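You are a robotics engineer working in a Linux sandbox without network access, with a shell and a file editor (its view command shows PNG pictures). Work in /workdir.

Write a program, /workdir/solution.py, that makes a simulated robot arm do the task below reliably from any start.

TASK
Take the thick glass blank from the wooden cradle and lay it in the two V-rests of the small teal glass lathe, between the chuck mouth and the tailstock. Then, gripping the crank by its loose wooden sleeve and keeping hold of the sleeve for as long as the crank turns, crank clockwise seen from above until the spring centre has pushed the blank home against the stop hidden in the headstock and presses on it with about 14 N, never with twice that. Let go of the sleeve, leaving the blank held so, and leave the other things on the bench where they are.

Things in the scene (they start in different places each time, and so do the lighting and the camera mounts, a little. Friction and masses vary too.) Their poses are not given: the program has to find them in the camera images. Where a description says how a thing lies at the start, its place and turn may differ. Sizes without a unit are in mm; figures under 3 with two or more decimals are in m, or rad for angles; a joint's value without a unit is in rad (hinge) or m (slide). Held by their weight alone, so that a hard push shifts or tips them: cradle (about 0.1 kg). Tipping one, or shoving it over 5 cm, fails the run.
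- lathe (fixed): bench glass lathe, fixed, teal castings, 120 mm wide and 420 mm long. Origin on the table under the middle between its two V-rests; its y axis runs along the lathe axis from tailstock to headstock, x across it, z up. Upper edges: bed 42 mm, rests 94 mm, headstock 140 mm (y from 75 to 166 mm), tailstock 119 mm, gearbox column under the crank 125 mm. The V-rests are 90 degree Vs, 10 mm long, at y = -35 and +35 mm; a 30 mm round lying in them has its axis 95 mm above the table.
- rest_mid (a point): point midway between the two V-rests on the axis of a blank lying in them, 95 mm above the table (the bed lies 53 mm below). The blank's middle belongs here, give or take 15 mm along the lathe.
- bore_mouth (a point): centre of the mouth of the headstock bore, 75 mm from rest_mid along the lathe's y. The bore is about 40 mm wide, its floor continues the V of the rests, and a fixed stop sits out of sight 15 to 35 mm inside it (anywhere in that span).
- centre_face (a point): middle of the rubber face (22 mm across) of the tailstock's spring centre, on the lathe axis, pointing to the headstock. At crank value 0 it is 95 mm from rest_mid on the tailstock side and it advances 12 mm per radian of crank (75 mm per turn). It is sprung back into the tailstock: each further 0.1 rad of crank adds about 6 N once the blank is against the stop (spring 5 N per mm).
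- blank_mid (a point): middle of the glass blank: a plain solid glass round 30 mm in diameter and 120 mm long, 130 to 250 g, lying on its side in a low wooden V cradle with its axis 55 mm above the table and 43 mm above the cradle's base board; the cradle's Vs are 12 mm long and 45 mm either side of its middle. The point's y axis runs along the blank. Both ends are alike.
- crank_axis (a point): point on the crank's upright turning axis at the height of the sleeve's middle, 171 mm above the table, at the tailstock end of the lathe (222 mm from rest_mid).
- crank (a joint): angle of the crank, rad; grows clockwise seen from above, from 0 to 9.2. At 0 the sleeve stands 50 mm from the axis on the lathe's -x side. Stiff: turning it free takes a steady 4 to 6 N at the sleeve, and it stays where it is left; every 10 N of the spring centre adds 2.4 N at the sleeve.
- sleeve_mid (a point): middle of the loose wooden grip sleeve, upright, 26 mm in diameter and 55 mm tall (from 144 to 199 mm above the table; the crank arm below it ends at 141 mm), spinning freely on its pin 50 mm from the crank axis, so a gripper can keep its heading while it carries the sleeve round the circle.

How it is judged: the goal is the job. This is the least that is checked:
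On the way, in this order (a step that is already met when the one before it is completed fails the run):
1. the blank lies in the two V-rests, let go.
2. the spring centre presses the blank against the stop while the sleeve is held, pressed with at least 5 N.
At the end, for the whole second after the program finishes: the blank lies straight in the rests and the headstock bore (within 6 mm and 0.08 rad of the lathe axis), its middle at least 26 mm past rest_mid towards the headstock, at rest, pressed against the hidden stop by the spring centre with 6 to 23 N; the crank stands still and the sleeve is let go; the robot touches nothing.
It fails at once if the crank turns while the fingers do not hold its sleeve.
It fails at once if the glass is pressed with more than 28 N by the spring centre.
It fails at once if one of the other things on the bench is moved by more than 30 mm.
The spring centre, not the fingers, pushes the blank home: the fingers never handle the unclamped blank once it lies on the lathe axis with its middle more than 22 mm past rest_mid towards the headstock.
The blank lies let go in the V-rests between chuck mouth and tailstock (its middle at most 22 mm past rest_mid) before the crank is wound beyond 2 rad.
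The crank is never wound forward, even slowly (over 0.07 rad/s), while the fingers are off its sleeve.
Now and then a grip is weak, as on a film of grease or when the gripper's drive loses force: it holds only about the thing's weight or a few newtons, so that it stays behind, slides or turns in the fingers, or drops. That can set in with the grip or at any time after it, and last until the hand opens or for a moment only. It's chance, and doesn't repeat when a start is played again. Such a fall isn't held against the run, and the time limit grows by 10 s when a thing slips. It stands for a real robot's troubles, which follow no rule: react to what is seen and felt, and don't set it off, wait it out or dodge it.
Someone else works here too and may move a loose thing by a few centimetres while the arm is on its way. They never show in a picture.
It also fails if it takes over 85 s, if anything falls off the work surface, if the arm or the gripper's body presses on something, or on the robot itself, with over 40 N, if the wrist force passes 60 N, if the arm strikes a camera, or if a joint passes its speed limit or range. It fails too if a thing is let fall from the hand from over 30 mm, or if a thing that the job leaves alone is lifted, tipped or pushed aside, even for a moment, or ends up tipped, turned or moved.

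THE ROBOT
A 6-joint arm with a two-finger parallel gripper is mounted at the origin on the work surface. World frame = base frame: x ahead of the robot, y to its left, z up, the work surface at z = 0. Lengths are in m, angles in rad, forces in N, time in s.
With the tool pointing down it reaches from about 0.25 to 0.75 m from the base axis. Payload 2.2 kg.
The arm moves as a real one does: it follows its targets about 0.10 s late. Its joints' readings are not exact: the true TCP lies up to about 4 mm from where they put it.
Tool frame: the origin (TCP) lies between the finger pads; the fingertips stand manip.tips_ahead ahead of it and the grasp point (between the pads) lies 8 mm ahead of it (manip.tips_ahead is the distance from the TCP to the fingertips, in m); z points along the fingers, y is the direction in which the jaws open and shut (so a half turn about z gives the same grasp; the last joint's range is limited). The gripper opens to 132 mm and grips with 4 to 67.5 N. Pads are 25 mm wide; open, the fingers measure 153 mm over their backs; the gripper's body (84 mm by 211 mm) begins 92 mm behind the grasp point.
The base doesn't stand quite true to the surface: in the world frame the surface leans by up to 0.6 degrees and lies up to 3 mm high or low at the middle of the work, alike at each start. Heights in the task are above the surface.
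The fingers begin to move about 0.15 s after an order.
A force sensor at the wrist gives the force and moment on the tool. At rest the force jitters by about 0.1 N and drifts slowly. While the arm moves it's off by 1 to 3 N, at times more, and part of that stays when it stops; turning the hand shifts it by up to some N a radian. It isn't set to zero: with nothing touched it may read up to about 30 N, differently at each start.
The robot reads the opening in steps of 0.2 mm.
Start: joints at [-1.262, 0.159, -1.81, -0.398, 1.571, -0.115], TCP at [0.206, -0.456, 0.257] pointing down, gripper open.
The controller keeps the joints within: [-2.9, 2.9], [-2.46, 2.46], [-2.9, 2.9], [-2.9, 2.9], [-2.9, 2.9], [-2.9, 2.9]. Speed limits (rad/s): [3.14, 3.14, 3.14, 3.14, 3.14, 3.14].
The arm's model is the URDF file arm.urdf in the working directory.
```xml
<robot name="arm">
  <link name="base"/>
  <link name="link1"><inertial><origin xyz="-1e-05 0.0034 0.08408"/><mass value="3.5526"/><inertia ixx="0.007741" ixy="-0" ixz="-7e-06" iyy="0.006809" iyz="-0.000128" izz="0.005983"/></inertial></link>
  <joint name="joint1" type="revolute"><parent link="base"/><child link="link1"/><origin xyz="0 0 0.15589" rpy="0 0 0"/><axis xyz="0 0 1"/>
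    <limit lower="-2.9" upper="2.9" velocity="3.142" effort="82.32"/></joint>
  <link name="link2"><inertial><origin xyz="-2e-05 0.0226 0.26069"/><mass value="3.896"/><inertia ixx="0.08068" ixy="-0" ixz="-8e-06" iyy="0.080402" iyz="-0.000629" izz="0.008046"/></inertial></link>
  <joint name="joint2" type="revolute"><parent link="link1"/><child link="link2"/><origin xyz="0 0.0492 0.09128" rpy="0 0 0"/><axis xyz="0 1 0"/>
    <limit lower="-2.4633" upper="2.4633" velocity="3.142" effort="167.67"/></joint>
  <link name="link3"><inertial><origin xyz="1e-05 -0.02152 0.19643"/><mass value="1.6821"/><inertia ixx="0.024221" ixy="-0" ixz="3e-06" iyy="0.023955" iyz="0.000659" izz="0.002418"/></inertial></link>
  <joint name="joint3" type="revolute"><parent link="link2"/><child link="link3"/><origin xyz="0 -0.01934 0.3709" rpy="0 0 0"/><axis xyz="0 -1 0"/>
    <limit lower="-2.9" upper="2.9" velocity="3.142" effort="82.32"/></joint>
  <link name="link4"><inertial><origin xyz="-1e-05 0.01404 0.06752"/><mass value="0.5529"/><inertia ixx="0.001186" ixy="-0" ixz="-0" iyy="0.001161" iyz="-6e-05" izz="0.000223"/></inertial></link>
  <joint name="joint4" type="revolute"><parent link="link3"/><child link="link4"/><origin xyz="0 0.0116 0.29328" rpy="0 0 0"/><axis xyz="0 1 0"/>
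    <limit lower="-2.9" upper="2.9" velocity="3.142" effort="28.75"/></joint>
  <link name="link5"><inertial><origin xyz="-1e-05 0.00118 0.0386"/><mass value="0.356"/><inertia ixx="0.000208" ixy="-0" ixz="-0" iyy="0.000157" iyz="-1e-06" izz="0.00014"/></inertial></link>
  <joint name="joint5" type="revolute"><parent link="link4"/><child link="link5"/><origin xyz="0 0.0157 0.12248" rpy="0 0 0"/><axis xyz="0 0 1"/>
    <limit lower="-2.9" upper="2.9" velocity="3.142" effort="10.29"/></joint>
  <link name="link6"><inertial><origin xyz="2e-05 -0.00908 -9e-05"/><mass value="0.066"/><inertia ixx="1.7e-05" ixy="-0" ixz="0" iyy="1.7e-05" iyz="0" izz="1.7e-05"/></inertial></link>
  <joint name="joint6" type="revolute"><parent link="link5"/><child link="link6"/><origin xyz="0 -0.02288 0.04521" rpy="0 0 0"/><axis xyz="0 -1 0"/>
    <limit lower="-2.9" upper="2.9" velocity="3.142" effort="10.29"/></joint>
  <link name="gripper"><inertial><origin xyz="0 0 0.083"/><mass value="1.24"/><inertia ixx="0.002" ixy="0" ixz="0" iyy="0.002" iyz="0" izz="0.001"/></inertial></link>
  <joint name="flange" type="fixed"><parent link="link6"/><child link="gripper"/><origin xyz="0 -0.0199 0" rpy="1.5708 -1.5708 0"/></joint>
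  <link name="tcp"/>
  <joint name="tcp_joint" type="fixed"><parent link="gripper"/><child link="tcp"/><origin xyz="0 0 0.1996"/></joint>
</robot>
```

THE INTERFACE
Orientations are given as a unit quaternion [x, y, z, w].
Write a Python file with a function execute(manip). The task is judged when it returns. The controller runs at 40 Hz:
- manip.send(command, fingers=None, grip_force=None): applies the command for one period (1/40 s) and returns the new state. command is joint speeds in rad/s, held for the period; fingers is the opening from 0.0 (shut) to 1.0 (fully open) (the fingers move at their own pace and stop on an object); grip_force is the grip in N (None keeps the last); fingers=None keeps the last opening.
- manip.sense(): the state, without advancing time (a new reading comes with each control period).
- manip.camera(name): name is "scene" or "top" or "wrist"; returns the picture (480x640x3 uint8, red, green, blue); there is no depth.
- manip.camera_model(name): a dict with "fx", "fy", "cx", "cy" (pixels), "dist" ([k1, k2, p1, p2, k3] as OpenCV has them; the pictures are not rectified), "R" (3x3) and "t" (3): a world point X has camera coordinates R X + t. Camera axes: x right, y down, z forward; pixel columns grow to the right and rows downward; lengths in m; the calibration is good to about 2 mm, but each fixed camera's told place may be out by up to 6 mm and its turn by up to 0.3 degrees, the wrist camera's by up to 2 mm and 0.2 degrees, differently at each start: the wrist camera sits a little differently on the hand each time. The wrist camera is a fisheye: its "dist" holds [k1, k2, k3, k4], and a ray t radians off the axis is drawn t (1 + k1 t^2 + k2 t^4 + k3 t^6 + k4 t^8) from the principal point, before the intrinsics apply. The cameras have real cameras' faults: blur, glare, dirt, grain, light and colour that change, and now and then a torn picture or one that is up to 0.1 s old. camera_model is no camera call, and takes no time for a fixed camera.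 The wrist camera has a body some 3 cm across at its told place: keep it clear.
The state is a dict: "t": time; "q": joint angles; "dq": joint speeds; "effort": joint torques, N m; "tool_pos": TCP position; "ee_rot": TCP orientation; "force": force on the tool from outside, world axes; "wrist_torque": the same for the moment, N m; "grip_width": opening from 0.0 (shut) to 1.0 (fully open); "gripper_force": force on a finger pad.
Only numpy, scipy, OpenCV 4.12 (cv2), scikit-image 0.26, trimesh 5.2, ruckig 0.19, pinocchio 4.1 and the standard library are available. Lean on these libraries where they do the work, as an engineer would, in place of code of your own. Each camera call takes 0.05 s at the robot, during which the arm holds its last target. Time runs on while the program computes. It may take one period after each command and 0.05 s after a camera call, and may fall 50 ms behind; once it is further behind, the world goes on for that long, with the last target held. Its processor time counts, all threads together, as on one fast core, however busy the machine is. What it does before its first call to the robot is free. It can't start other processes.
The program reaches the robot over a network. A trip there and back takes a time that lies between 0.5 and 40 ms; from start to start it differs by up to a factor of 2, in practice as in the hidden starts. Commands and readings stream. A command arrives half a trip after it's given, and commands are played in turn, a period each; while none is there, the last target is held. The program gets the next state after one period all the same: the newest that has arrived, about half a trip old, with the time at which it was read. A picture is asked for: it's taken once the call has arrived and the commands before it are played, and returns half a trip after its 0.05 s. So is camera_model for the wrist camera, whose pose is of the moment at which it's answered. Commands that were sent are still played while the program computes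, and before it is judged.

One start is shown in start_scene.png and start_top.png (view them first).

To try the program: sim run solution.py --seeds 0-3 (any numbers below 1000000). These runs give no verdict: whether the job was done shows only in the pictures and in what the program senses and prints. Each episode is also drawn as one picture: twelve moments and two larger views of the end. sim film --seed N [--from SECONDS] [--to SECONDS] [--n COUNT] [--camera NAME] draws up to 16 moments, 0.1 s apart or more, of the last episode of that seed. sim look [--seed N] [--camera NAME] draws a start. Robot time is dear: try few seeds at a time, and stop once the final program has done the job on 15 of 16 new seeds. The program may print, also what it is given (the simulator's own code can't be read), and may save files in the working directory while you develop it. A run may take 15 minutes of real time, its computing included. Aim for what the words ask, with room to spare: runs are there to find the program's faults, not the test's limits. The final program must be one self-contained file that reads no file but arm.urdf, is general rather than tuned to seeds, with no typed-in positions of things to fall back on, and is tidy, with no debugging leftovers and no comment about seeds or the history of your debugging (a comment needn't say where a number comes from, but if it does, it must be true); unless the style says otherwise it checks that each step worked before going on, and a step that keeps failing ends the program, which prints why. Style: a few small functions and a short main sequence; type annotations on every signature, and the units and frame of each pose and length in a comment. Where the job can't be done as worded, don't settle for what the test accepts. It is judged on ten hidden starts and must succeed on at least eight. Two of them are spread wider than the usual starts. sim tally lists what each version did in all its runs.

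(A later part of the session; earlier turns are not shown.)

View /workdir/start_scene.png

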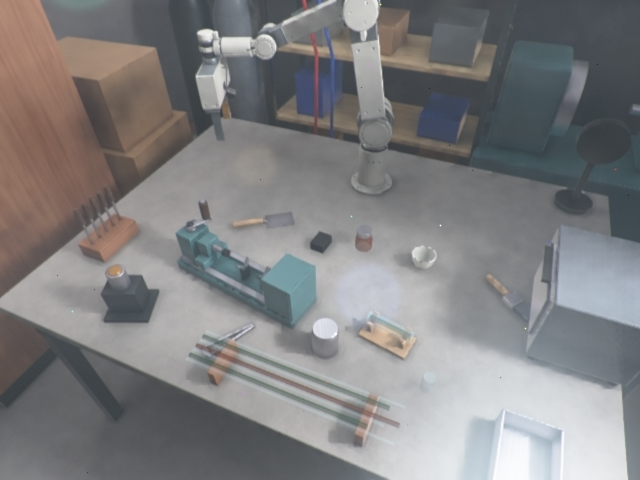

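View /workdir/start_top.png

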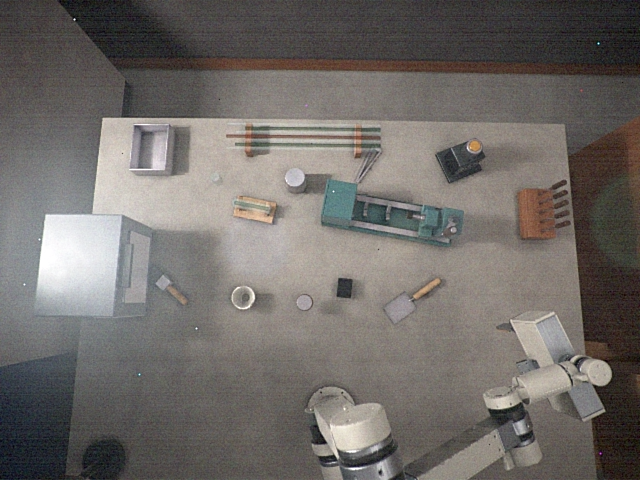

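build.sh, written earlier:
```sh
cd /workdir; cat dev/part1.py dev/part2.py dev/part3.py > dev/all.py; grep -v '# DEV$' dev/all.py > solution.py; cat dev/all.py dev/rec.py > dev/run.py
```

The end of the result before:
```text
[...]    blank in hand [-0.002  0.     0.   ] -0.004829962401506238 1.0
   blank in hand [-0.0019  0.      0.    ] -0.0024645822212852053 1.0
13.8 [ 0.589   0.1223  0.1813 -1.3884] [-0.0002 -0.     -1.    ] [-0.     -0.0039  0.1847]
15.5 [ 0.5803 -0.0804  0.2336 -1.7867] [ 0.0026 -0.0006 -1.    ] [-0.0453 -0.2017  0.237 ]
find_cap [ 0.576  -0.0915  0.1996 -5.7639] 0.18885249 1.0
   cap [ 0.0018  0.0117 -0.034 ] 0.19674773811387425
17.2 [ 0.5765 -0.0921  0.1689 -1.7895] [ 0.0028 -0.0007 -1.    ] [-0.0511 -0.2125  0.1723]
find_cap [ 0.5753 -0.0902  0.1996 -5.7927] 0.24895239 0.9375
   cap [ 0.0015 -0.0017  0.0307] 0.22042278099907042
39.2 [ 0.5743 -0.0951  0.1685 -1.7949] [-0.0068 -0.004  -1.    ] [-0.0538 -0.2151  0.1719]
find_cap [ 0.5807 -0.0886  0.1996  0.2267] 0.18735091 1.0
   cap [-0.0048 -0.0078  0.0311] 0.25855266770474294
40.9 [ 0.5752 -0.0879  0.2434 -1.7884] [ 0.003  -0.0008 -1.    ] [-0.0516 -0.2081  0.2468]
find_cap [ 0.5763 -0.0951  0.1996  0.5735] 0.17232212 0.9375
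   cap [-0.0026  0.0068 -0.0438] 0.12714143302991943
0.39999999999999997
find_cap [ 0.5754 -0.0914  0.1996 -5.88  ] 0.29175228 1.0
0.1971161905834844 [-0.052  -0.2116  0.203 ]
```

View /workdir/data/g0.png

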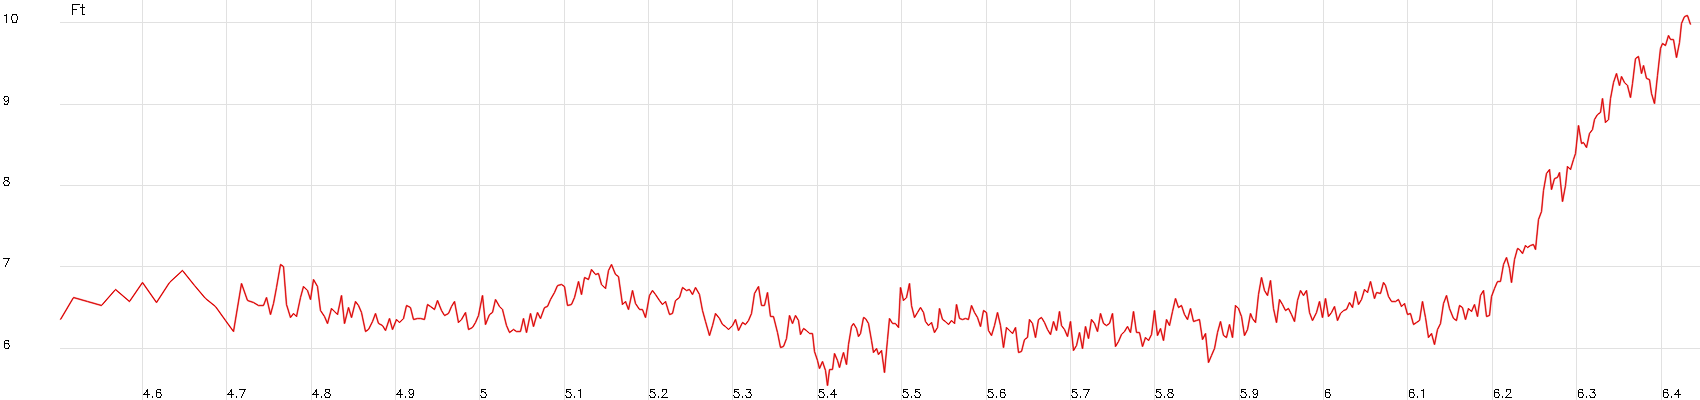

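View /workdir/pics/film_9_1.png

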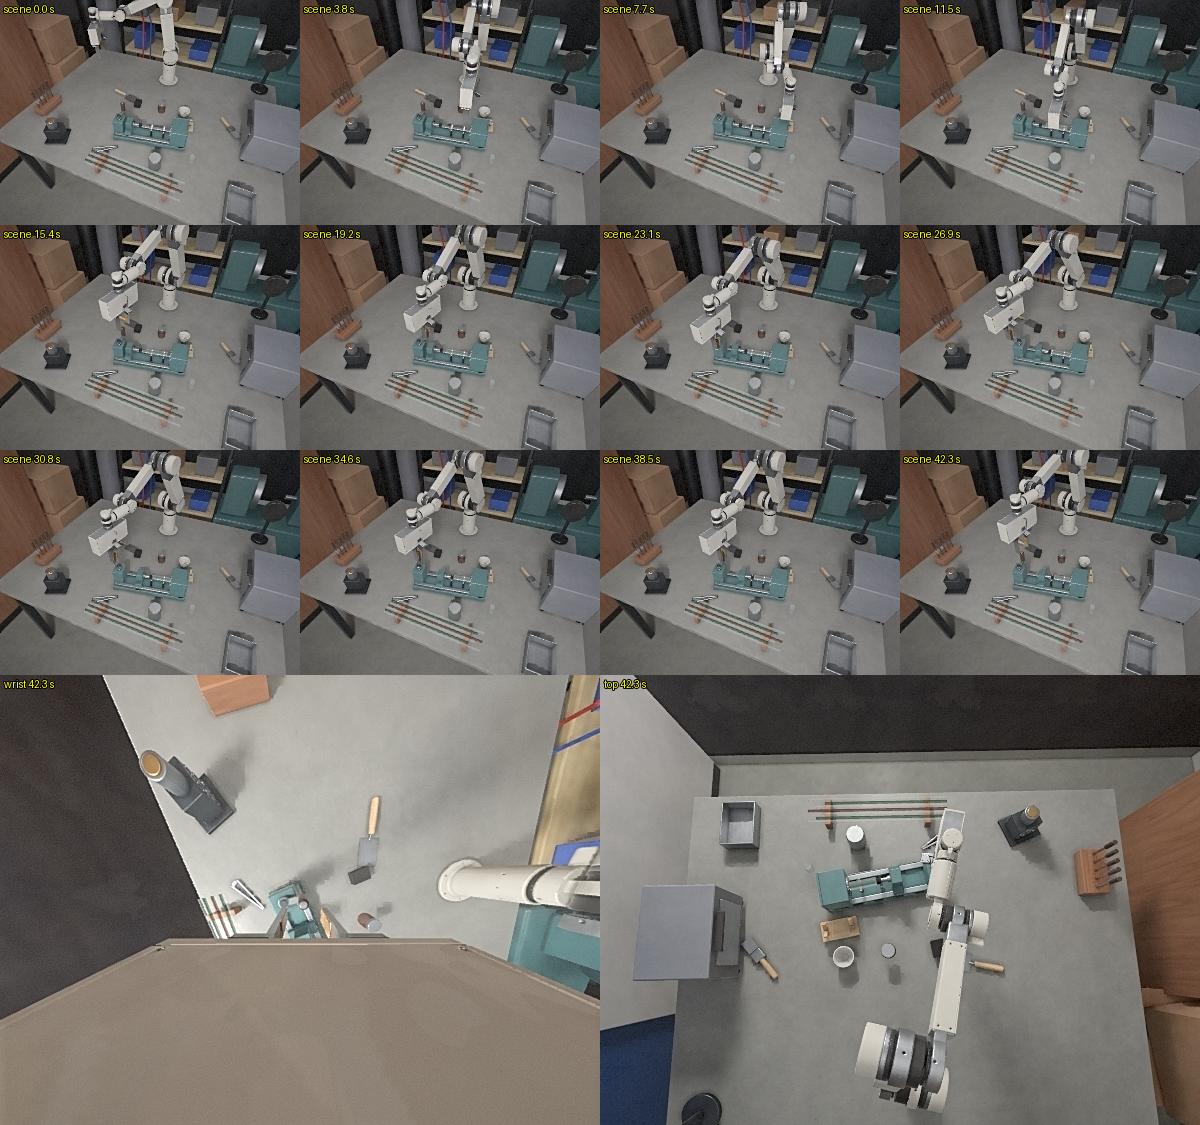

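```bash
cd /workdir; cat dev/all.py > dev/t.py; cat >> dev/t.py <<'E'
import pickle
from scipy.spatial.transform import Rotation as Ro
log,sh,D=pickle.load(open('data/run_98955.pkl','rb'))
o=[]
for n,m,fr,s in sh[-4:]:
    R=Ro.from_quat(s['ee_rot']).as_matrix(); h=np.arctan2(R[1,0],R[0,0]); H=np.append(s['tool_pos'],h); H[2]=.1996; v=make_view(fr,m,False)
    g=to_world(H,level_grid(np.zeros(3),.04,.0002))[::-1]
    im=np.dstack([np.exp(sample(v,g,c))-15 for c in np.eye(3)[::-1]])*1.6; b=np.dstack([colour_map(v,g,BROWN)*400+128]*3)
    x=np.clip(np.vstack([im,b]),0,255).astype(np.uint8).copy()
    for k in (200,601): cv2.circle(x,(200,k),45,(0,0,255))
    o.append(x)
cv2.imwrite('data/g0.png',np.hstack(o))
E
python dev/t.py
```

View /workdir/data/g0.png

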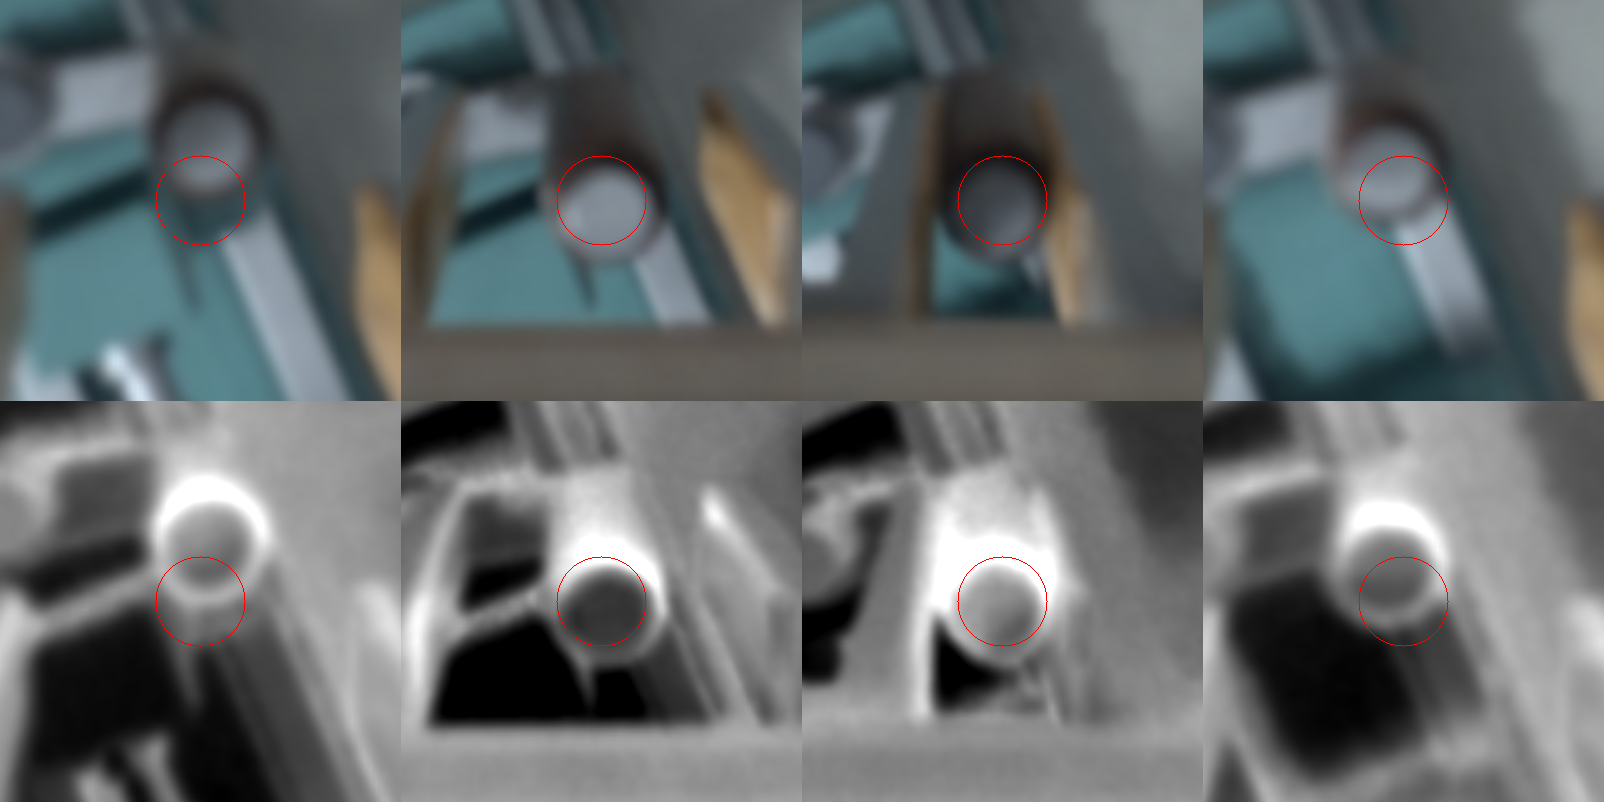

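```bash
cd /workdir; python - <<'E'
s=open('dev/part1.py').read()
s=s.replace('''        pose = least_squares(lambda p: np.append(weights * misses(p), 0.001 * (p[2] - z_given) / z_doubt) * 1e3,
                             pose, loss="cauchy", f_scale=reach * 200, x_scale=[1, 1, 1, 10], ftol=1e-4).x''',
'''        pose = least_squares(lambda p: np.append(1e3 * weights * misses(p), (p - given) / doubt), pose,
                             loss="cauchy", f_scale=reach * 200, x_scale=[1, 1, 1, 10], ftol=1e-4).x''')
s=s.replace("z_given, share = pose[2], 0.0","given, doubt, share = pose, np.array([0.03, 0.03, z_doubt, 0.2]), 0.0")
s=s.replace("reaches: Sequence[float], z_doubt: float)","reaches: Sequence[float], z_doubt: float = 1e-5)")
s=s.replace('''    return np.nan_to_num(values - np.nanmedian(values[::4, ::4])) if np.isfinite(values[::4, ::4]).any() else np.zeros_like(values)''',
'''    seen = values[np.isfinite(values)]
    return np.nan_to_num(values - (np.median(seen[::7]) if seen.size else 0.0))''')
open('dev/part1.py','w').write(s)
s=open('dev/part2.py').read()
s=s[:s.index('def find_blank')]+'''def find_blank(view: View, near: Array, radius: float,
               kinds: Sequence[tuple[float, Sequence[float]]]) -> Array | None:
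    """Pose of the blank's middle, if it is seen within radius (m) of the world point near.

    kinds: the heights (m, world) at which it may lie, each with the channel that shows it there.
    """
    best, best_contrast = None, 0.012
    for z, channel in kinds:
        grid = level_grid(np.array([near[0], near[1], z]), radius + 0.07, 0.002 if radius < 0.1 else 0.003)
        allowed = np.linalg.norm(grid[..., :2] - near[:2], axis=-1) < radius
        pose, contrast = match(colour_map(view, grid, channel), grid, CORE_PARTS, np.arange(30) * np.pi / 30, allowed)
        pose, share = fit_edges([view], pose, CORE_EDGES, channel, (0.006, 0.004))
        print("find_blank", pose, contrast, share)  # DEV
        if contrast > best_contrast and share > 0.7:
            best, best_contrast = pose, contrast
    return best


def triangulate(views: Sequence[View], points: Sequence[Array]) -> Array:
    """World point (m) nearest to the lines of sight from each view through its point."""
    rays = [point[:3] - view.eye for view, point in zip(views, points)]
    across = [np.eye(3) - np.outer(ray, ray) / (ray @ ray) for ray in rays]
    return np.linalg.solve(sum(across), sum(a @ view.eye for a, view in zip(across, views)))


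def lies_in_rests(lathe: Array, blank: Array) -> bool:
    x, y, z = to_local(lathe, blank[:3])
    return abs(x) < 0.008 and abs(y) < 0.015 and abs(z - AXIS_Z) < 0.012 and abs(wrap(blank[3] - lathe[3], np.pi)) < 0.06


def outward(lathe: Array, angle: float) -> Array:
    """World direction from the crank axis to the sleeve at a crank angle."""
    return unit(lathe[3] + np.pi / 2 - angle)


def crank_angle(lathe: Array, lever: Array, near: float) -> float:
    """The crank angle closest to near at which the crank points along a world vector."""
    return near + wrap(lathe[3] + np.pi / 2 - np.arctan2(lever[1], lever[0]) - near)


def find_cap(view: View, lathe: Array, angle: float, span: float) -> Array | None:
    """World position (m) of the steel cap on the sleeve, if the crank is within span of angle."""
    axis = to_world(lathe, [*CRANK_AXIS[:2], CAP_Z])
    grid = level_grid(axis, CRANK_RADIUS + 0.025, 0.001)
    lever = grid - axis
    radius = np.linalg.norm(lever, axis=-1)
    allowed = (np.abs(radius - CRANK_RADIUS) < 0.007) & (lever @ outward(lathe, angle) > radius * np.cos(span))
    offsets = level_grid(np.zeros(3), 0.013, 0.001)
    distance = np.linalg.norm(offsets, axis=-1)
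    cap, rim = distance < 0.0075, (distance > 0.0095) & (distance < 0.0125)
    arcs = [rim & (offsets @ unit(a) > 0.007) for a in np.arange(6) * np.pi / 3]
    brown, teal = colour_map(view, grid, BROWN), colour_map(view, grid, TEAL)
    contrasts = [cv2.filter2D(brown, -1, arc / arc.sum() - cap / cap.sum()) for arc in arcs]
    scores = np.min(contrasts, axis=0) + np.mean(contrasts, axis=0)
    scores -= 2 * np.maximum(cv2.filter2D(teal, -1, cap / cap.sum()) - 0.05, 0)
    peak = np.unravel_index(np.where(allowed, scores, -np.inf).argmax(), scores.shape)
    CAPS.append(scores[peak])  # DEV
    return grid[peak] if scores[peak] > 0.05 else None
'''
a=s.index('CAP_EDGES:'); b=s.index('\n# Lathe frame')
s=s[:a]+s[b:]
open('dev/part2.py','w').write(s)
s=open('dev/part1.py').read()
s=s.replace('''    model: dict[str, Any]

''','''    model: dict[str, Any]

    @property
    def eye(self) -> Array:
        """World position (m) of the camera."""
        return -self.model["R"].T @ self.model["t"]

''',1).replace('''            eye = -view.model["R"].T @ view.model["t"]\n''','').replace("* across - eye,","* across - view.eye,").replace("eyes += [eye]","eyes += [view.eye]")
open('dev/part1.py','w').write(s)
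E
cat dev/part1.py dev/part2.py > dev/t.py; cat >> dev/t.py <<'E'
import pickle,glob,time
CAPS=[]
np.set_printoptions(precision=4,suppress=True,linewidth=150)
for f in sorted(glob.glob('data/p2_*'))[:5]:
    sh,L,C=pickle.load(open(f,'rb')); V=[make_view(s[2],s[1],s[0]=='wrist') for s in sh]
    l,s=fit_edges(V[2:4],spot_lathe(V[0]),LATHE_EDGES,TEAL,[.016,.008,.004],.004)
    t=time.process_time();k=find_cap(V[2],l,1,3); print(to_local(l,k),CAPS[-1],time.process_time()-t)
log,sh,D=pickle.load(open('data/run_98955.pkl','rb'))
l=np.array([0.5883,0.1261,-0.0034,1.7528])
for n,m,fr,s in [sh[2]]+sh[-4:]:
    k=find_cap(make_view(fr[:1],m,True),l,1,3); print(to_local(l,k),CAPS[-1])
E
python dev/t.py
```

```text
[-0.0427 -0.1926  0.203 ] 0.36066443 0.014452311999999967
[-0.0407 -0.1894  0.203 ] 0.440099 0.01280421999999981
[-0.0442 -0.1948  0.203 ] 0.44451344 0.012744209999999923
[-0.0454 -0.1953  0.203 ] 0.3646054 0.01320568100000008
[-0.0527 -0.2178  0.203 ] 0.4259597 0.01363109100000015
[-0.0519 -0.2114  0.203 ] 0.5387801
[-0.0519 -0.2114  0.203 ] 0.25133777
[-0.0519 -0.2114  0.203 ] 0.2715133
[ 0.0169 -0.2627  0.203 ] 0.16640334
[ 0.0346 -0.2497  0.203 ] 0.17009023
```

```bash
cd /workdir; sed -i 's/l,1,3); print(to_local(l,k),CAPS\[-1\])$/l,.2,.5); print(to_local(l,k),CAPS[-1])/' dev/t.py; python dev/t.py | tail -5
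```

```text
[-0.0519 -0.2114  0.203 ] 0.5387801
[-0.0519 -0.2114  0.203 ] 0.25133777
[-0.0519 -0.2114  0.203 ] 0.2715133
[-0.0537 -0.2152  0.203 ] 0.10871135
[-0.0517 -0.2155  0.203 ] 0.13511777
```

```bash
cd /workdir; cat > dev/part3.py <<'E'


# ---------------------------------------------------------------- the arm

DT = 1 / 40
FULL_OPENING = 0.132  # m
GRASP_AHEAD = 0.008  # m from the TCP to the grasp point
CAMERA_OFFSET = 0.07  # m from the TCP to the wrist camera along tool x
SHOULDER_OFFSET = 0.057  # m from the base axis to the plane in which the arm bends
TRAVEL_Z = 0.25  # m, TCP height at which the fingertips clear the sleeve
WRIST_RANGE, JOINT_SPEED = 2.75, 2.4  # rad and rad/s used of the joints' limits
GRIP, SOFT_GRIP = 40.0, 6.0  # N


def give(force: Array | float) -> Array | float:
    """The step (m) by which the hand yields to a force (N) in one period."""
    return np.clip(force * 0.0008, -0.01, 0.01) * DT


def hand_pose(point: Array, z: float, heading: float) -> Array:
    """Hand pose with the TCP over a world point (m) at height z (m)."""
    return np.array([point[0], point[1], z, heading])


class Arm:
    """Streams hand poses (TCP in m and heading in rad, world frame; tool pointing down)."""

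    def __init__(self, manip: Any) -> None:
        self.model = pin.buildModelFromUrdf("arm.urdf")
        self.data, self.tcp = self.model.createData(), self.model.getFrameId("tcp")
        self.manip, self.state = manip, manip.sense()
        self.joints = np.array(self.state["q"])  # as ordered, like pose, opening (m) and grip (N)
        frame = self.frame(self.joints)
        self.pose = np.append(frame.translation, np.arctan2(frame.rotation[1, 0], frame.rotation[0, 0]))
        self.opening, self.grip = FULL_OPENING, GRIP
        self.zero = np.array(self.state["force"])
        self.forces = [self.zero]

    def frame(self, joints: Array) -> pin.SE3:
        """TCP pose in the world frame."""
        pin.framesForwardKinematics(self.model, self.data, joints)
        return self.data.oMf[self.tcp]

    def step(self, pose: Array) -> None:
        """Order a hand pose for the next period, or over several if a joint would be too fast."""
        rotation, joints = np.array([unit(pose[3]), unit(pose[3] - np.pi / 2), [0, 0, -1.0]]).T, self.joints.copy()
        for _ in range(2):
            frame = self.frame(joints)
            error = np.append(pose[:3] - frame.translation, pin.log3(rotation @ frame.rotation.T))
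            jacobian = pin.computeFrameJacobian(self.model, self.data, joints, self.tcp, pin.LOCAL_WORLD_ALIGNED)
            joints += np.linalg.solve(jacobian, error)
        speeds = (joints - self.joints) / DT
        periods = 1 + int(np.abs(speeds).max() / JOINT_SPEED)
        if periods > 3 or np.any(np.abs(joints) > self.model.upperPositionLimit - 0.02):
            raise Failure("a pose is out of the arm's reach")
        for _ in range(periods):
            self.state = self.manip.send(speeds / periods, fingers=self.opening / FULL_OPENING, grip_force=self.grip)
            self.forces.append(np.array(self.state["force"]))
        self.joints, self.pose = joints, np.array(pose)

    def nudge(self, shift: Array) -> None:
        """Shift the hand by a small world vector (m) in one period."""
        self.step(self.pose + np.append(shift, 0.0))

    def move(self, goal: Array, speed: float = 0.35, stop: Callable[[], bool] | None = None) -> bool:
        """Go smoothly and straight to a hand pose at a mean speed (m/s); False if stop() cut it short."""
        start = self.pose
        distance, turn = np.linalg.norm(goal[:3] - start[:3]), abs(goal[3] - start[3])
        count = int(max(distance / speed, 1.8 * np.sqrt(distance), turn / 1.1, 0.15) / DT)
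        for u in np.arange(1, count + 1) / count:
            self.step(start + (goal - start) * u**3 * (10 - 15 * u + 6 * u**2))
            if stop and stop():
                return False
        return True

    def rise(self, z: float, speed: float = 0.25, stop: Callable[[], bool] | None = None) -> bool:
        """Move straight up or down to a TCP height (m)."""
        return self.move(hand_pose(self.pose, z, self.pose[3]), speed, stop)

    def lower(self, z: float) -> bool:
        """Go slowly down to a TCP height (m); if the hand meets something, back off and return False."""
        self.tare()
        if self.rise(z, 0.06, lambda: self.force(2)[2] > 7):
            return True
        self.rise(self.state["tool_pos"][2] + 0.004)
        return False

    def wait(self, seconds: float) -> None:
        for _ in range(round(seconds / DT)):
            self.step(self.pose)

    def tare(self) -> None:
        """Take the force now felt at rest as zero."""
        self.wait(0.15)
        self.zero = np.mean(self.forces[-5:], axis=0)

    def force(self, periods: int = 1) -> Array:
        """Mean force (N, world axes) on the tool over the last periods, less the tare."""
        return np.mean(self.forces[-periods:], axis=0) - self.zero

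    def width(self) -> float:
        """Finger opening, m."""
        return self.state["grip_width"] * FULL_OPENING

    def open(self, opening: float) -> None:
        """Open the fingers to at least an opening (m) and wait for them."""
        self.opening, self.grip = opening, GRIP
        for _ in range(80):
            self.step(self.pose)
            if self.width() > opening - 0.003:
                return
        raise Failure("the fingers do not open")

    def close(self, diameter: float) -> bool:
        """Close softly on a round thing (m across), yielding until centred on it, then grip it."""
        self.tare()
        jaws = unit(self.pose[3] - np.pi / 2)
        self.opening = diameter + 0.014
        self.wait(0.15)
        self.grip = SOFT_GRIP
        for _ in range(100):
            self.opening = max(self.opening - 0.02 * DT, diameter - 0.01)
            self.nudge(jaws * give(2 * self.force() @ jaws))
            if self.width() < diameter + 0.0005 and abs(self.force(3) @ jaws) < 4:
                break
        self.opening = 0.0
        for self.grip in [*np.linspace(SOFT_GRIP, GRIP, 8), *[GRIP] * 10]:
            self.nudge(give(self.force() * [1, 1, 0.5]))
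        print("closed", self.width(), self.state["gripper_force"], self.force(3))  # DEV
        return self.holds(diameter)

    def holds(self, diameter: float) -> bool:
        """Whether the fingers press firmly on something of that diameter (m)."""
        return abs(self.width() - diameter) < 0.004 and self.state["gripper_force"] > GRIP / 2

    def look(self, camera: str = "wrist", settle: float = 0.3) -> View:
        self.wait(settle)
        frames = [self.manip.camera(camera) for _ in range(3)]
        return make_view(frames, self.manip.camera_model(camera), camera == "wrist")

    def heading_for(self, point: Array, line: float) -> float:
        """The hand heading along a line's heading, nearest the present one, that the wrist allows at point."""
        base = np.arctan2(point[1], point[0]) - np.arcsin(SHOULDER_OFFSET / np.linalg.norm(point[:2]))
        options = [h for h in wrap(line) + np.pi * np.arange(-2, 3) if abs(base - h) < WRIST_RANGE]
        return min(options, key=lambda h: abs(h - self.pose[3]))

    def look_from(self, point: Array, line: float, z: float = TRAVEL_Z) -> View:
        """Take a wrist picture with the camera over a world point (m) and the TCP at height z (m)."""
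        heading = self.heading_for(point, line)
        place = point[:3] - CAMERA_OFFSET * unit(heading)
        place[:2] *= np.clip(np.linalg.norm(place[:2]), 0.28, 0.7) / np.linalg.norm(place[:2])
        self.move(hand_pose(place, z, self.heading_for(place, heading)))
        return self.look()


# ---------------------------------------------------------------- surveying

def measure_lathe(arm: Arm, lathe: Array) -> tuple[Array, float]:
    """Refine the lathe's pose from over the gearbox and the rests; also returns the crank's angle."""
    for _ in range(2):
        views = [arm.look_from(to_world(lathe, [0.0, y, 0.0]), lathe[3]) for y in (-0.21, -0.04)]
        lathe, share = fit_edges(views, lathe, LATHE_EDGES, TEAL, (0.018, 0.012, 0.006, 0.004), 0.004)
        cap = find_cap(views[0], lathe, 0.9, 1.2)
        print("lathe", lathe, share, CAPS[-1])  # DEV
        if share > 0.55 and cap is not None:
            return lathe, crank_angle(lathe, cap - to_world(lathe, CRANK_AXIS), 0.9)
    raise Failure("the lathe and its crank don't fit the wrist pictures")


def seek_cradle(arm: Arm, fixed_views: Sequence[View], lathe: Array) -> Array:
    """Pose of the blank in its cradle, each likely place being checked with the wrist camera."""
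    tried: list[Array] = []
    for _ in range(3):
        place = spot_cradle(fixed_views, tried)
        arm.move(hand_pose(place, TRAVEL_Z, arm.heading_for(place, place[3])))
        blank = find_blank(arm.look(), place, 0.09, [(lathe[2] + CRADLE_AXIS_Z, GREEN)])
        if blank is not None:
            return blank
        tried.append(place)
    return seek_blank(arm, lathe, tried[0])


def seek_blank(arm: Arm, lathe: Array, last: Array) -> Array:
    """Pose of the blank wherever it lies, searched for around the world point (m) where it was last."""
    arm.rise(TRAVEL_Z)
    arm.opening = FULL_OPENING
    kinds = [(lathe[2] + BLANK_RADIUS, GREEN), (lathe[2] + CRADLE_AXIS_Z, GREEN), (lathe[2] + 0.08, GREEN_ON_TEAL)]
    for shift in ([0, 0, 0], [0, 0.18, 0], [0, -0.18, 0], [0.18, 0, 0], [-0.18, 0, 0]):
        view = arm.look_from(last[:3] + shift, arm.pose[3], 0.28)
        guess = find_blank(view, view.eye, 0.22, kinds)
        if guess is None or not reachable(guess):
            continue
        views = [arm.look_from(to_world(guess, [x, 0.0, 0.0]), guess[3]) for x in (-0.04, 0.04)]
        seen = [find_blank(view, guess, 0.05, kinds) for view in views]
        if seen[0] is not None and seen[1] is not None:
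            return np.append(triangulate(views, seen), seen[1][3])
    raise Failure("the blank is not to be seen")


# ---------------------------------------------------------------- moving the blank

BLANK_OPENING = 0.056  # m
CARRY_Z = 0.19  # m, TCP height at which the blank clears the headstock
REST_Y = -0.004  # m, lathe frame: where the blank's middle is laid


def pick(arm: Arm, blank: Array) -> bool:
    """Grip the blank at its middle, looking again from close by in case it has been moved."""
    kinds = [(blank[2], GREEN), (blank[2], GREEN_ON_TEAL)]
    arm.opening = BLANK_OPENING
    for _ in range(3):
        heading = arm.heading_for(blank, blank[3])
        if np.linalg.norm(arm.pose[:2] - blank[:2]) > 0.05 or abs(heading - arm.pose[3]) > 0.5:
            arm.rise(TRAVEL_Z)
        arm.move(hand_pose(blank, arm.pose[2], heading))
        arm.rise(max(blank[2] + 0.07, 0.125))
        seen = find_blank(arm.look(), blank, 0.06, kinds)
        if seen is None:
            return False
        shifted, blank = np.linalg.norm(seen[:2] - blank[:2]) > 0.01, seen
        if shifted:
            continue
        arm.move(hand_pose(blank, arm.pose[2], heading + wrap(blank[3] - heading, np.pi)))
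        if not arm.lower(blank[2] + GRASP_AHEAD + 0.002):
            return False
        view = arm.look(settle=0.15)
        seen, share = max((fit_edges([view], blank, CORE_EDGES, channel, (0.008, 0.004)) for _, channel in kinds),
                          key=lambda fit: fit[1])
        print("at grasp", seen - blank, share)  # DEV
        if share > 0.6 and np.linalg.norm(seen[:2] - blank[:2]) < 0.008:
            return arm.close(2 * BLANK_RADIUS)
    return False


def line_up(arm: Arm, lathe: Array) -> None:
    """Bring the held blank over the rests; seeing both in one picture cancels the camera's error."""
    view = arm.look()
    held = np.append(arm.state["tool_pos"] - [0, 0, GRASP_AHEAD], lathe[3])
    blank, blank_share = fit_edges([view], held, CORE_EDGES, GREEN_ON_TEAL, (0.012, 0.004))
    rests, lathe_share = fit_edges([view], lathe, LATHE_EDGES, TEAL, (0.006, 0.004))
    x = to_local(rests if lathe_share > 0.45 else lathe, blank[:3])[0]
    y = to_local(lathe, blank[:3])[1] - REST_Y
    print("line up", x, y, blank_share, lathe_share, rests - lathe, blank - held)  # DEV
    if blank_share > 0.6:
        arm.move(arm.pose - np.append(np.clip([x, y, 0.0], [-0.006, -0.01, 0], [0.006, 0.01, 0]) @ axes(lathe[3]), 0.0))


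def place(arm: Arm, lathe: Array) -> bool:
    """Carry the held blank to the V-rests and set it down; False if it was lost or didn't seat."""
    def lost() -> bool:
        return arm.width() < 0.02

    target = to_world(lathe, [0.0, REST_Y, AXIS_Z])
    seat, across = target[2] + GRASP_AHEAD, axes(lathe[3])[0]
    height = CARRY_Z if to_local(lathe, arm.pose[:3])[1] > -0.06 else TRAVEL_Z + 0.01
    if not (arm.rise(height, 0.15, lost)
            and arm.move(hand_pose(target, height, arm.heading_for(target, lathe[3])), 0.3, lost)
            and arm.rise(seat + 0.04, 0.15, lost)):
        return False
    line_up(arm, lathe)
    arm.lower(seat + 0.012)
    pressed = 0
    while pressed < 12 and arm.pose[2] > seat - 0.015 and not lost():
        force = arm.force()
        arm.nudge(across * give(force @ across) + [0, 0, give(force[2] - 6) * (2.5 if force[2] < 2 else 1)])
        pressed += force[2] > 3
    print("seated", to_local(lathe, arm.state["tool_pos"]), arm.force(), pressed)  # DEV
    return pressed >= 12 and not lost()


def load_lathe(arm: Arm, lathe: Array, blank: Array) -> None:
    """Get the blank to lie in the V-rests, starting over from wherever it ends up instead."""
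    rests = to_world(lathe, [0.0, 0.0, AXIS_Z])
    for _ in range(4):
        placed = pick(arm, blank) and place(arm, lathe)
        arm.open(BLANK_OPENING)
        if placed:
            arm.rise(CARRY_Z)
            blank = find_blank(arm.look(), rests, 0.04, [(rests[2], GREEN_ON_TEAL)])
        if not placed or blank is None or not lies_in_rests(lathe, blank):
            print("The blank is not in the rests: looking for it.")
            blank = seek_blank(arm, lathe, arm.pose)
        print("blank", to_local(lathe, blank[:3]), wrap(blank[3] - lathe[3], np.pi))  # DEV
        if lies_in_rests(lathe, blank):
            return
    raise Failure("the blank could not be laid in the rests")


# ---------------------------------------------------------------- cranking

SLEEVE_DIAMETER, SLEEVE_OPENING = 0.026, 0.056  # m
FIRST_STOP, LAST_STOP = 0.065 / 0.012, 0.085 / 0.012  # crank angles between which the blank meets the stop
PRESS_TURN = 14 / 60  # rad of crank beyond the stop that give 14 N
LOAD_PER_N = 0.24  # N at the sleeve for each N of the spring centre
PRESS_RISE = 2.9  # N at the sleeve; the blank's friction and the arm's lag add the rest of the 14 N
FAST, SLOW = 0.5, 0.17  # rad/s of crank
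Loads = list[tuple[float, float]]  # crank angle (rad) and the force along the circle (N) felt there


def grip_sleeve(arm: Arm, lathe: Array, angle: float) -> float:
    """Grip the sleeve, with the jaws along the crank so that closing can't turn it; returns its angle."""
    axis = to_world(lathe, CRANK_AXIS)
    for _ in range(3):
        arm.open(SLEEVE_OPENING)
        arm.rise(TRAVEL_Z - 0.01)
        sleeve = axis + CRANK_RADIUS * outward(lathe, angle)
        arm.move(hand_pose(sleeve, arm.pose[2], arm.heading_for(sleeve, lathe[3] - angle)))
        cap = find_cap(arm.look(), lathe, angle, 0.35)
        print("cap", cap, CAPS[-1])  # DEV
        if cap is None:
            continue
        angle = crank_angle(lathe, cap - axis, angle)
        arm.move(hand_pose(cap, arm.pose[2], arm.heading_for(cap, lathe[3] - angle)))
        if arm.lower(axis[2] + GRASP_AHEAD) and arm.close(SLEEVE_DIAMETER):
            return angle
    raise Failure("the sleeve could not be gripped")


def watch_sleeve(arm: Arm, lathe: Array, angle: float) -> Callable[[], float]:
    """A function that takes a picture and tells how far (m) the sleeve has slid along the pads since now."""
    view, pads = arm.look(settle=0.0), unit(arm.pose[3])
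    start = find_cap(view, lathe, angle, 0.15)
    print("in hand", start, CAPS[-1])  # DEV

    def slid() -> float:
        cap = find_cap(make_view([arm.manip.camera("wrist")], view.model, True), lathe, angle, 0.22)
        SLID.append((arm.state["t"], np.nan if cap is None or start is None else (cap - start) @ pads, CAPS[-1]))  # DEV
        return 0.0 if start is None or cap is None else abs((cap - start) @ pads)

    return slid


def free_load(loads: Loads, angle: float) -> float:
    """Force (N) that turned the crank a little before angle; NaN if it has hardly been turned yet."""
    earlier = [load for a, load in loads if angle - 1.1 < a < angle - 0.35]
    return float(np.median(earlier)) if len(earlier) > 10 else np.nan


def turn(arm: Arm, lathe: Array, angle: float, loads: Loads) -> tuple[float, float | None]:
    """Carry the held sleeve round, yielding to the crank's true circle, and add to loads.

    Returns the angle reached and the rise in force (N), which is None if the grip slipped.
    """
    slid = watch_sleeve(arm, lathe, angle)
    centre, axis = (point[:3] - CRANK_RADIUS * outward(lathe, angle) for point in (arm.pose, arm.state["tool_pos"]))
    start, ordered, watched, speed, recent = angle, angle, angle, 0.0, []
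    while angle < LAST_STOP + PRESS_TURN + 0.15:
        speed += np.clip((FAST if ordered < FIRST_STOP - 0.2 else SLOW) - speed, -1.5 * DT, 1.5 * DT)
        ordered += speed * DT
        radial = outward(lathe, angle)
        centre = centre + radial * give(arm.force() @ radial) + [0, 0, give(arm.force()[2]) / 2]
        arm.step(np.append(centre + CRANK_RADIUS * outward(lathe, ordered), arm.pose[3]))
        angle = crank_angle(lathe, arm.state["tool_pos"] - axis, angle)
        backward, free = outward(lathe, angle - np.pi / 2), free_load(loads, angle)
        recent = recent[-7:] + [arm.force() @ backward]
        DEV.append((arm.state["t"], ordered, angle, recent[-1], arm.force() @ radial, *centre, free))  # DEV
        if ordered - angle > 0.5:
            raise Failure("the crank does not turn")
        if angle > start + 0.05:
            loads.append((angle, recent[-1]))
        if not arm.holds(SLEEVE_DIAMETER) or (angle > start + 0.12 and np.mean(recent) < np.fmax(2.0, 0.6 * free)):
            return angle, None
        if np.mean(recent) - free > PRESS_RISE:
            arm.wait(0.4)
            if arm.force(8) @ backward - free > 0.75 * PRESS_RISE:
                return crank_angle(lathe, arm.state["tool_pos"] - axis, angle), arm.force(8) @ backward - free
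            speed, recent = 0.0, []
        if ordered > watched + 0.08:
            watched = ordered
            if slid() > 0.0035 and slid() > 0.0035:
                return angle, None
    raise Failure("no stop was felt where it should be")


def let_go(arm: Arm) -> None:
    """Take the strain off the sleeve, open the fingers and lift them clear."""
    arm.move(np.append(arm.state["tool_pos"], arm.pose[3]))
    arm.wait(0.15)
    arm.open(SLEEVE_OPENING)
    arm.rise(TRAVEL_Z - 0.01)


def clamp_blank(arm: Arm, lathe: Array, angle: float) -> float:
    """Crank until the blank is pressed against the stop; returns the force felt (N at the centre)."""
    loads: Loads = []
    for _ in range(4):
        angle = grip_sleeve(arm, lathe, angle)
        loads = [(a, load) for a, load in loads if a < angle - 0.05]
        try:
            angle, rise = turn(arm, lathe, angle, loads)
        finally:
            let_go(arm)
        print("turned", angle, rise)  # DEV
        if rise is None:
            print("The grip on the sleeve slipped: gripping again.")
        elif angle < FIRST_STOP:
            raise Failure("the blank jammed before the stop")
        else:
            cap = find_cap(arm.look(), lathe, angle, 0.35)  # DEV
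            print("after", crank_angle(lathe, cap - to_world(lathe, CRANK_AXIS), angle) if cap is not None else None)  # DEV
            return rise / LOAD_PER_N
    raise Failure("the grip on the sleeve keeps slipping")


def execute(manip: Any) -> None:
    arm = Arm(manip)
    try:
        fixed_views = [arm.look(name, 0.0) for name in ("top", "scene")]
        lathe, angle = measure_lathe(arm, spot_lathe(fixed_views[0]))
        load_lathe(arm, lathe, seek_cradle(arm, fixed_views, lathe))
        force = clamp_blank(arm, lathe, angle)
        print(f"Done: the blank presses on the stop with about {force:.0f} N.")
    except Failure as reason:
        print(f"Stopped: {reason}.")
    arm.wait(0.3)
E
python - <<'E'
s=open('dev/rec.py').read()
s=s.replace('DEV=[]','DEV=[];CAPS=[];SLID=[]').replace("s.fr.append(im); return im","s.fr=s.fr[-2:]+[im]; crops.append((manip.sense()['t'],im[200:330,260:400].copy())); return im").replace("log=[];shots=[]","log=[];shots=[];crops=[]").replace("pickle.dump((log,shots,DEV),open(fn,'wb'))","pickle.dump((log,shots,DEV),open(fn,'wb')); pickle.dump((SLID,crops),open(fn+'x','wb'))\n        if SLID: S=np.array(SLID); builtins.print('slid',np.nanmin(S[:,1]).round(4),np.nanmax(S[:,1]).round(4),'nan',np.isnan(S[:,1]).sum(),'score',np.percentile(S[:,2],[0,10,50]))")
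open('dev/rec.py','w').write(s)
E
sh dev/build.sh; sim run dev/run.py --seeds 5,6
```

```text
seed 5: ran (44.68 s, 1.15 s of it while the program computed)
  peaks (forces smoothed over 0.04 s; joint_speed as a share of its limit): {'wrist_N': 18.31, 'joint_speed': 0.65}
  printed:
      3.5 lathe [ 0.5974  0.0608 -0.0037  1.4839] 0.9096385542168675 0.38969705
      5.3 find_blank [0.4717 0.2614 0.0513 1.7796] 0.046177949756383896 1.0
      6.7 find_blank [0.4709 0.2605 0.0513 1.7779] 0.05303739383816719 1.0
      6.9 find_blank [0.4929 0.2592 0.0513 1.7815] 0.09104422479867935 0.5
      8.6 at grasp [-0.0003 -0.0006  0.      0.0017] 1.0
     10.2 closed 0.029332003626473258 39.99933958053589 [0.8745 0.5375 1.749 ]
     12.8 line up 0.001902380055518221 -0.000755759949144545 1.0 0.7441860465116279 [-0.0009 -0.0007  0.     -0.0025] [-0.0007 -0.0004  0.     -0.0066]
     14.6 seated [-0.0011 -0.0031  0.1076] [-7.7395  0.0256 19.1905] 12
     16.1 find_blank [0.597  0.0588 0.0913 1.4844] 0.049754876643419266 1.0
     16.1 blank [-0.0002 -0.002   0.095 ] 0.0005092089083755802
     17.7 cap [ 0.5372 -0.1273  0.1993] 0.2427995
     20.7 closed 0.024357570262919313 39.9437914788723 [-0.8285 -0.2997  4.5701]
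     20.9 in hand [ 0.5372 -0.1263  0.1993] 0.3499184
     42.6 turned 6.26496807499039 2.8853889396579238
     43.1 after 6.330137142820442
     43.1 Done: the blank presses on the stop with about 12 N.
    data/run_82808.pkl
    slid -0.0014 0.0006 nan 0 score [0.2833 0.3271 0.4071]
seed 6: ran (49.34 s, 1.12 s of it while the program computed)
  peaks (forces smoothed over 0.04 s; joint_speed as a share of its limit): {'wrist_N': 18.93, 'joint_speed': 0.72}
  printed:
      3.1 lathe [ 0.4816 -0.0275 -0.0014  1.5208] 0.8333333333333334 0.27855653
      6.6 find_blank [0.4234 0.4443 0.0536 1.0442] 0.044962767511606216 0.9
      8.0 find_blank [0.4223 0.4426 0.0536 1.0667] 0.05649726465344429 0.85
      8.2 find_blank [0.4491 0.4434 0.0536 1.0272] 0.09978975355625153 0.5
      9.8 at grasp [ 0.001   0.      0.     -0.0216] 1.0
     11.4 closed 0.029332003626473258 39.940829245172154 [ 0.3818 -0.2092 -0.0481]
     14.6 line up 0.0030345612629960757 0.00015162701548421123 1.0 0.7222222222222222 [-0.0019 -0.0012  0.      0.0117] [-0.0007  0.0006  0.     -0.0271]
     16.3 seated [-0.0016 -0.0045  0.1092] [-2.8588 -0.4517 13.684 ] 12
     17.8 find_blank [ 0.4801 -0.0344  0.0936  1.5286] 0.040192022919654846 0.75
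     17.8 blank [-0.0011 -0.0069  0.095 ] 0.007821653191670386
     19.4 cap [ 0.4265 -0.2222  0.2016] 0.36860418
     22.6 closed 0.024357570262919313 39.95021092923707 [ 7.0497 -4.3927 -4.8396]
     22.8 in hand [ 0.4265 -0.2212  0.2016] 0.21592754
     47.3 turned 6.6630215043377765 3.4370385014666898
     47.7 after 6.645608018203192
     47.7 Done: the blank presses on the stop with about 14 N.
    data/run_65366.pkl
    slid -0.0014 0.0009 nan 0 score [0.0934 0.1333 0.1851]
seed 5 drawn, picture: /workdir/pics/film_11_5.png
seed 6 drawn, picture: /workdir/pics/film_11_6.png
2 run
```

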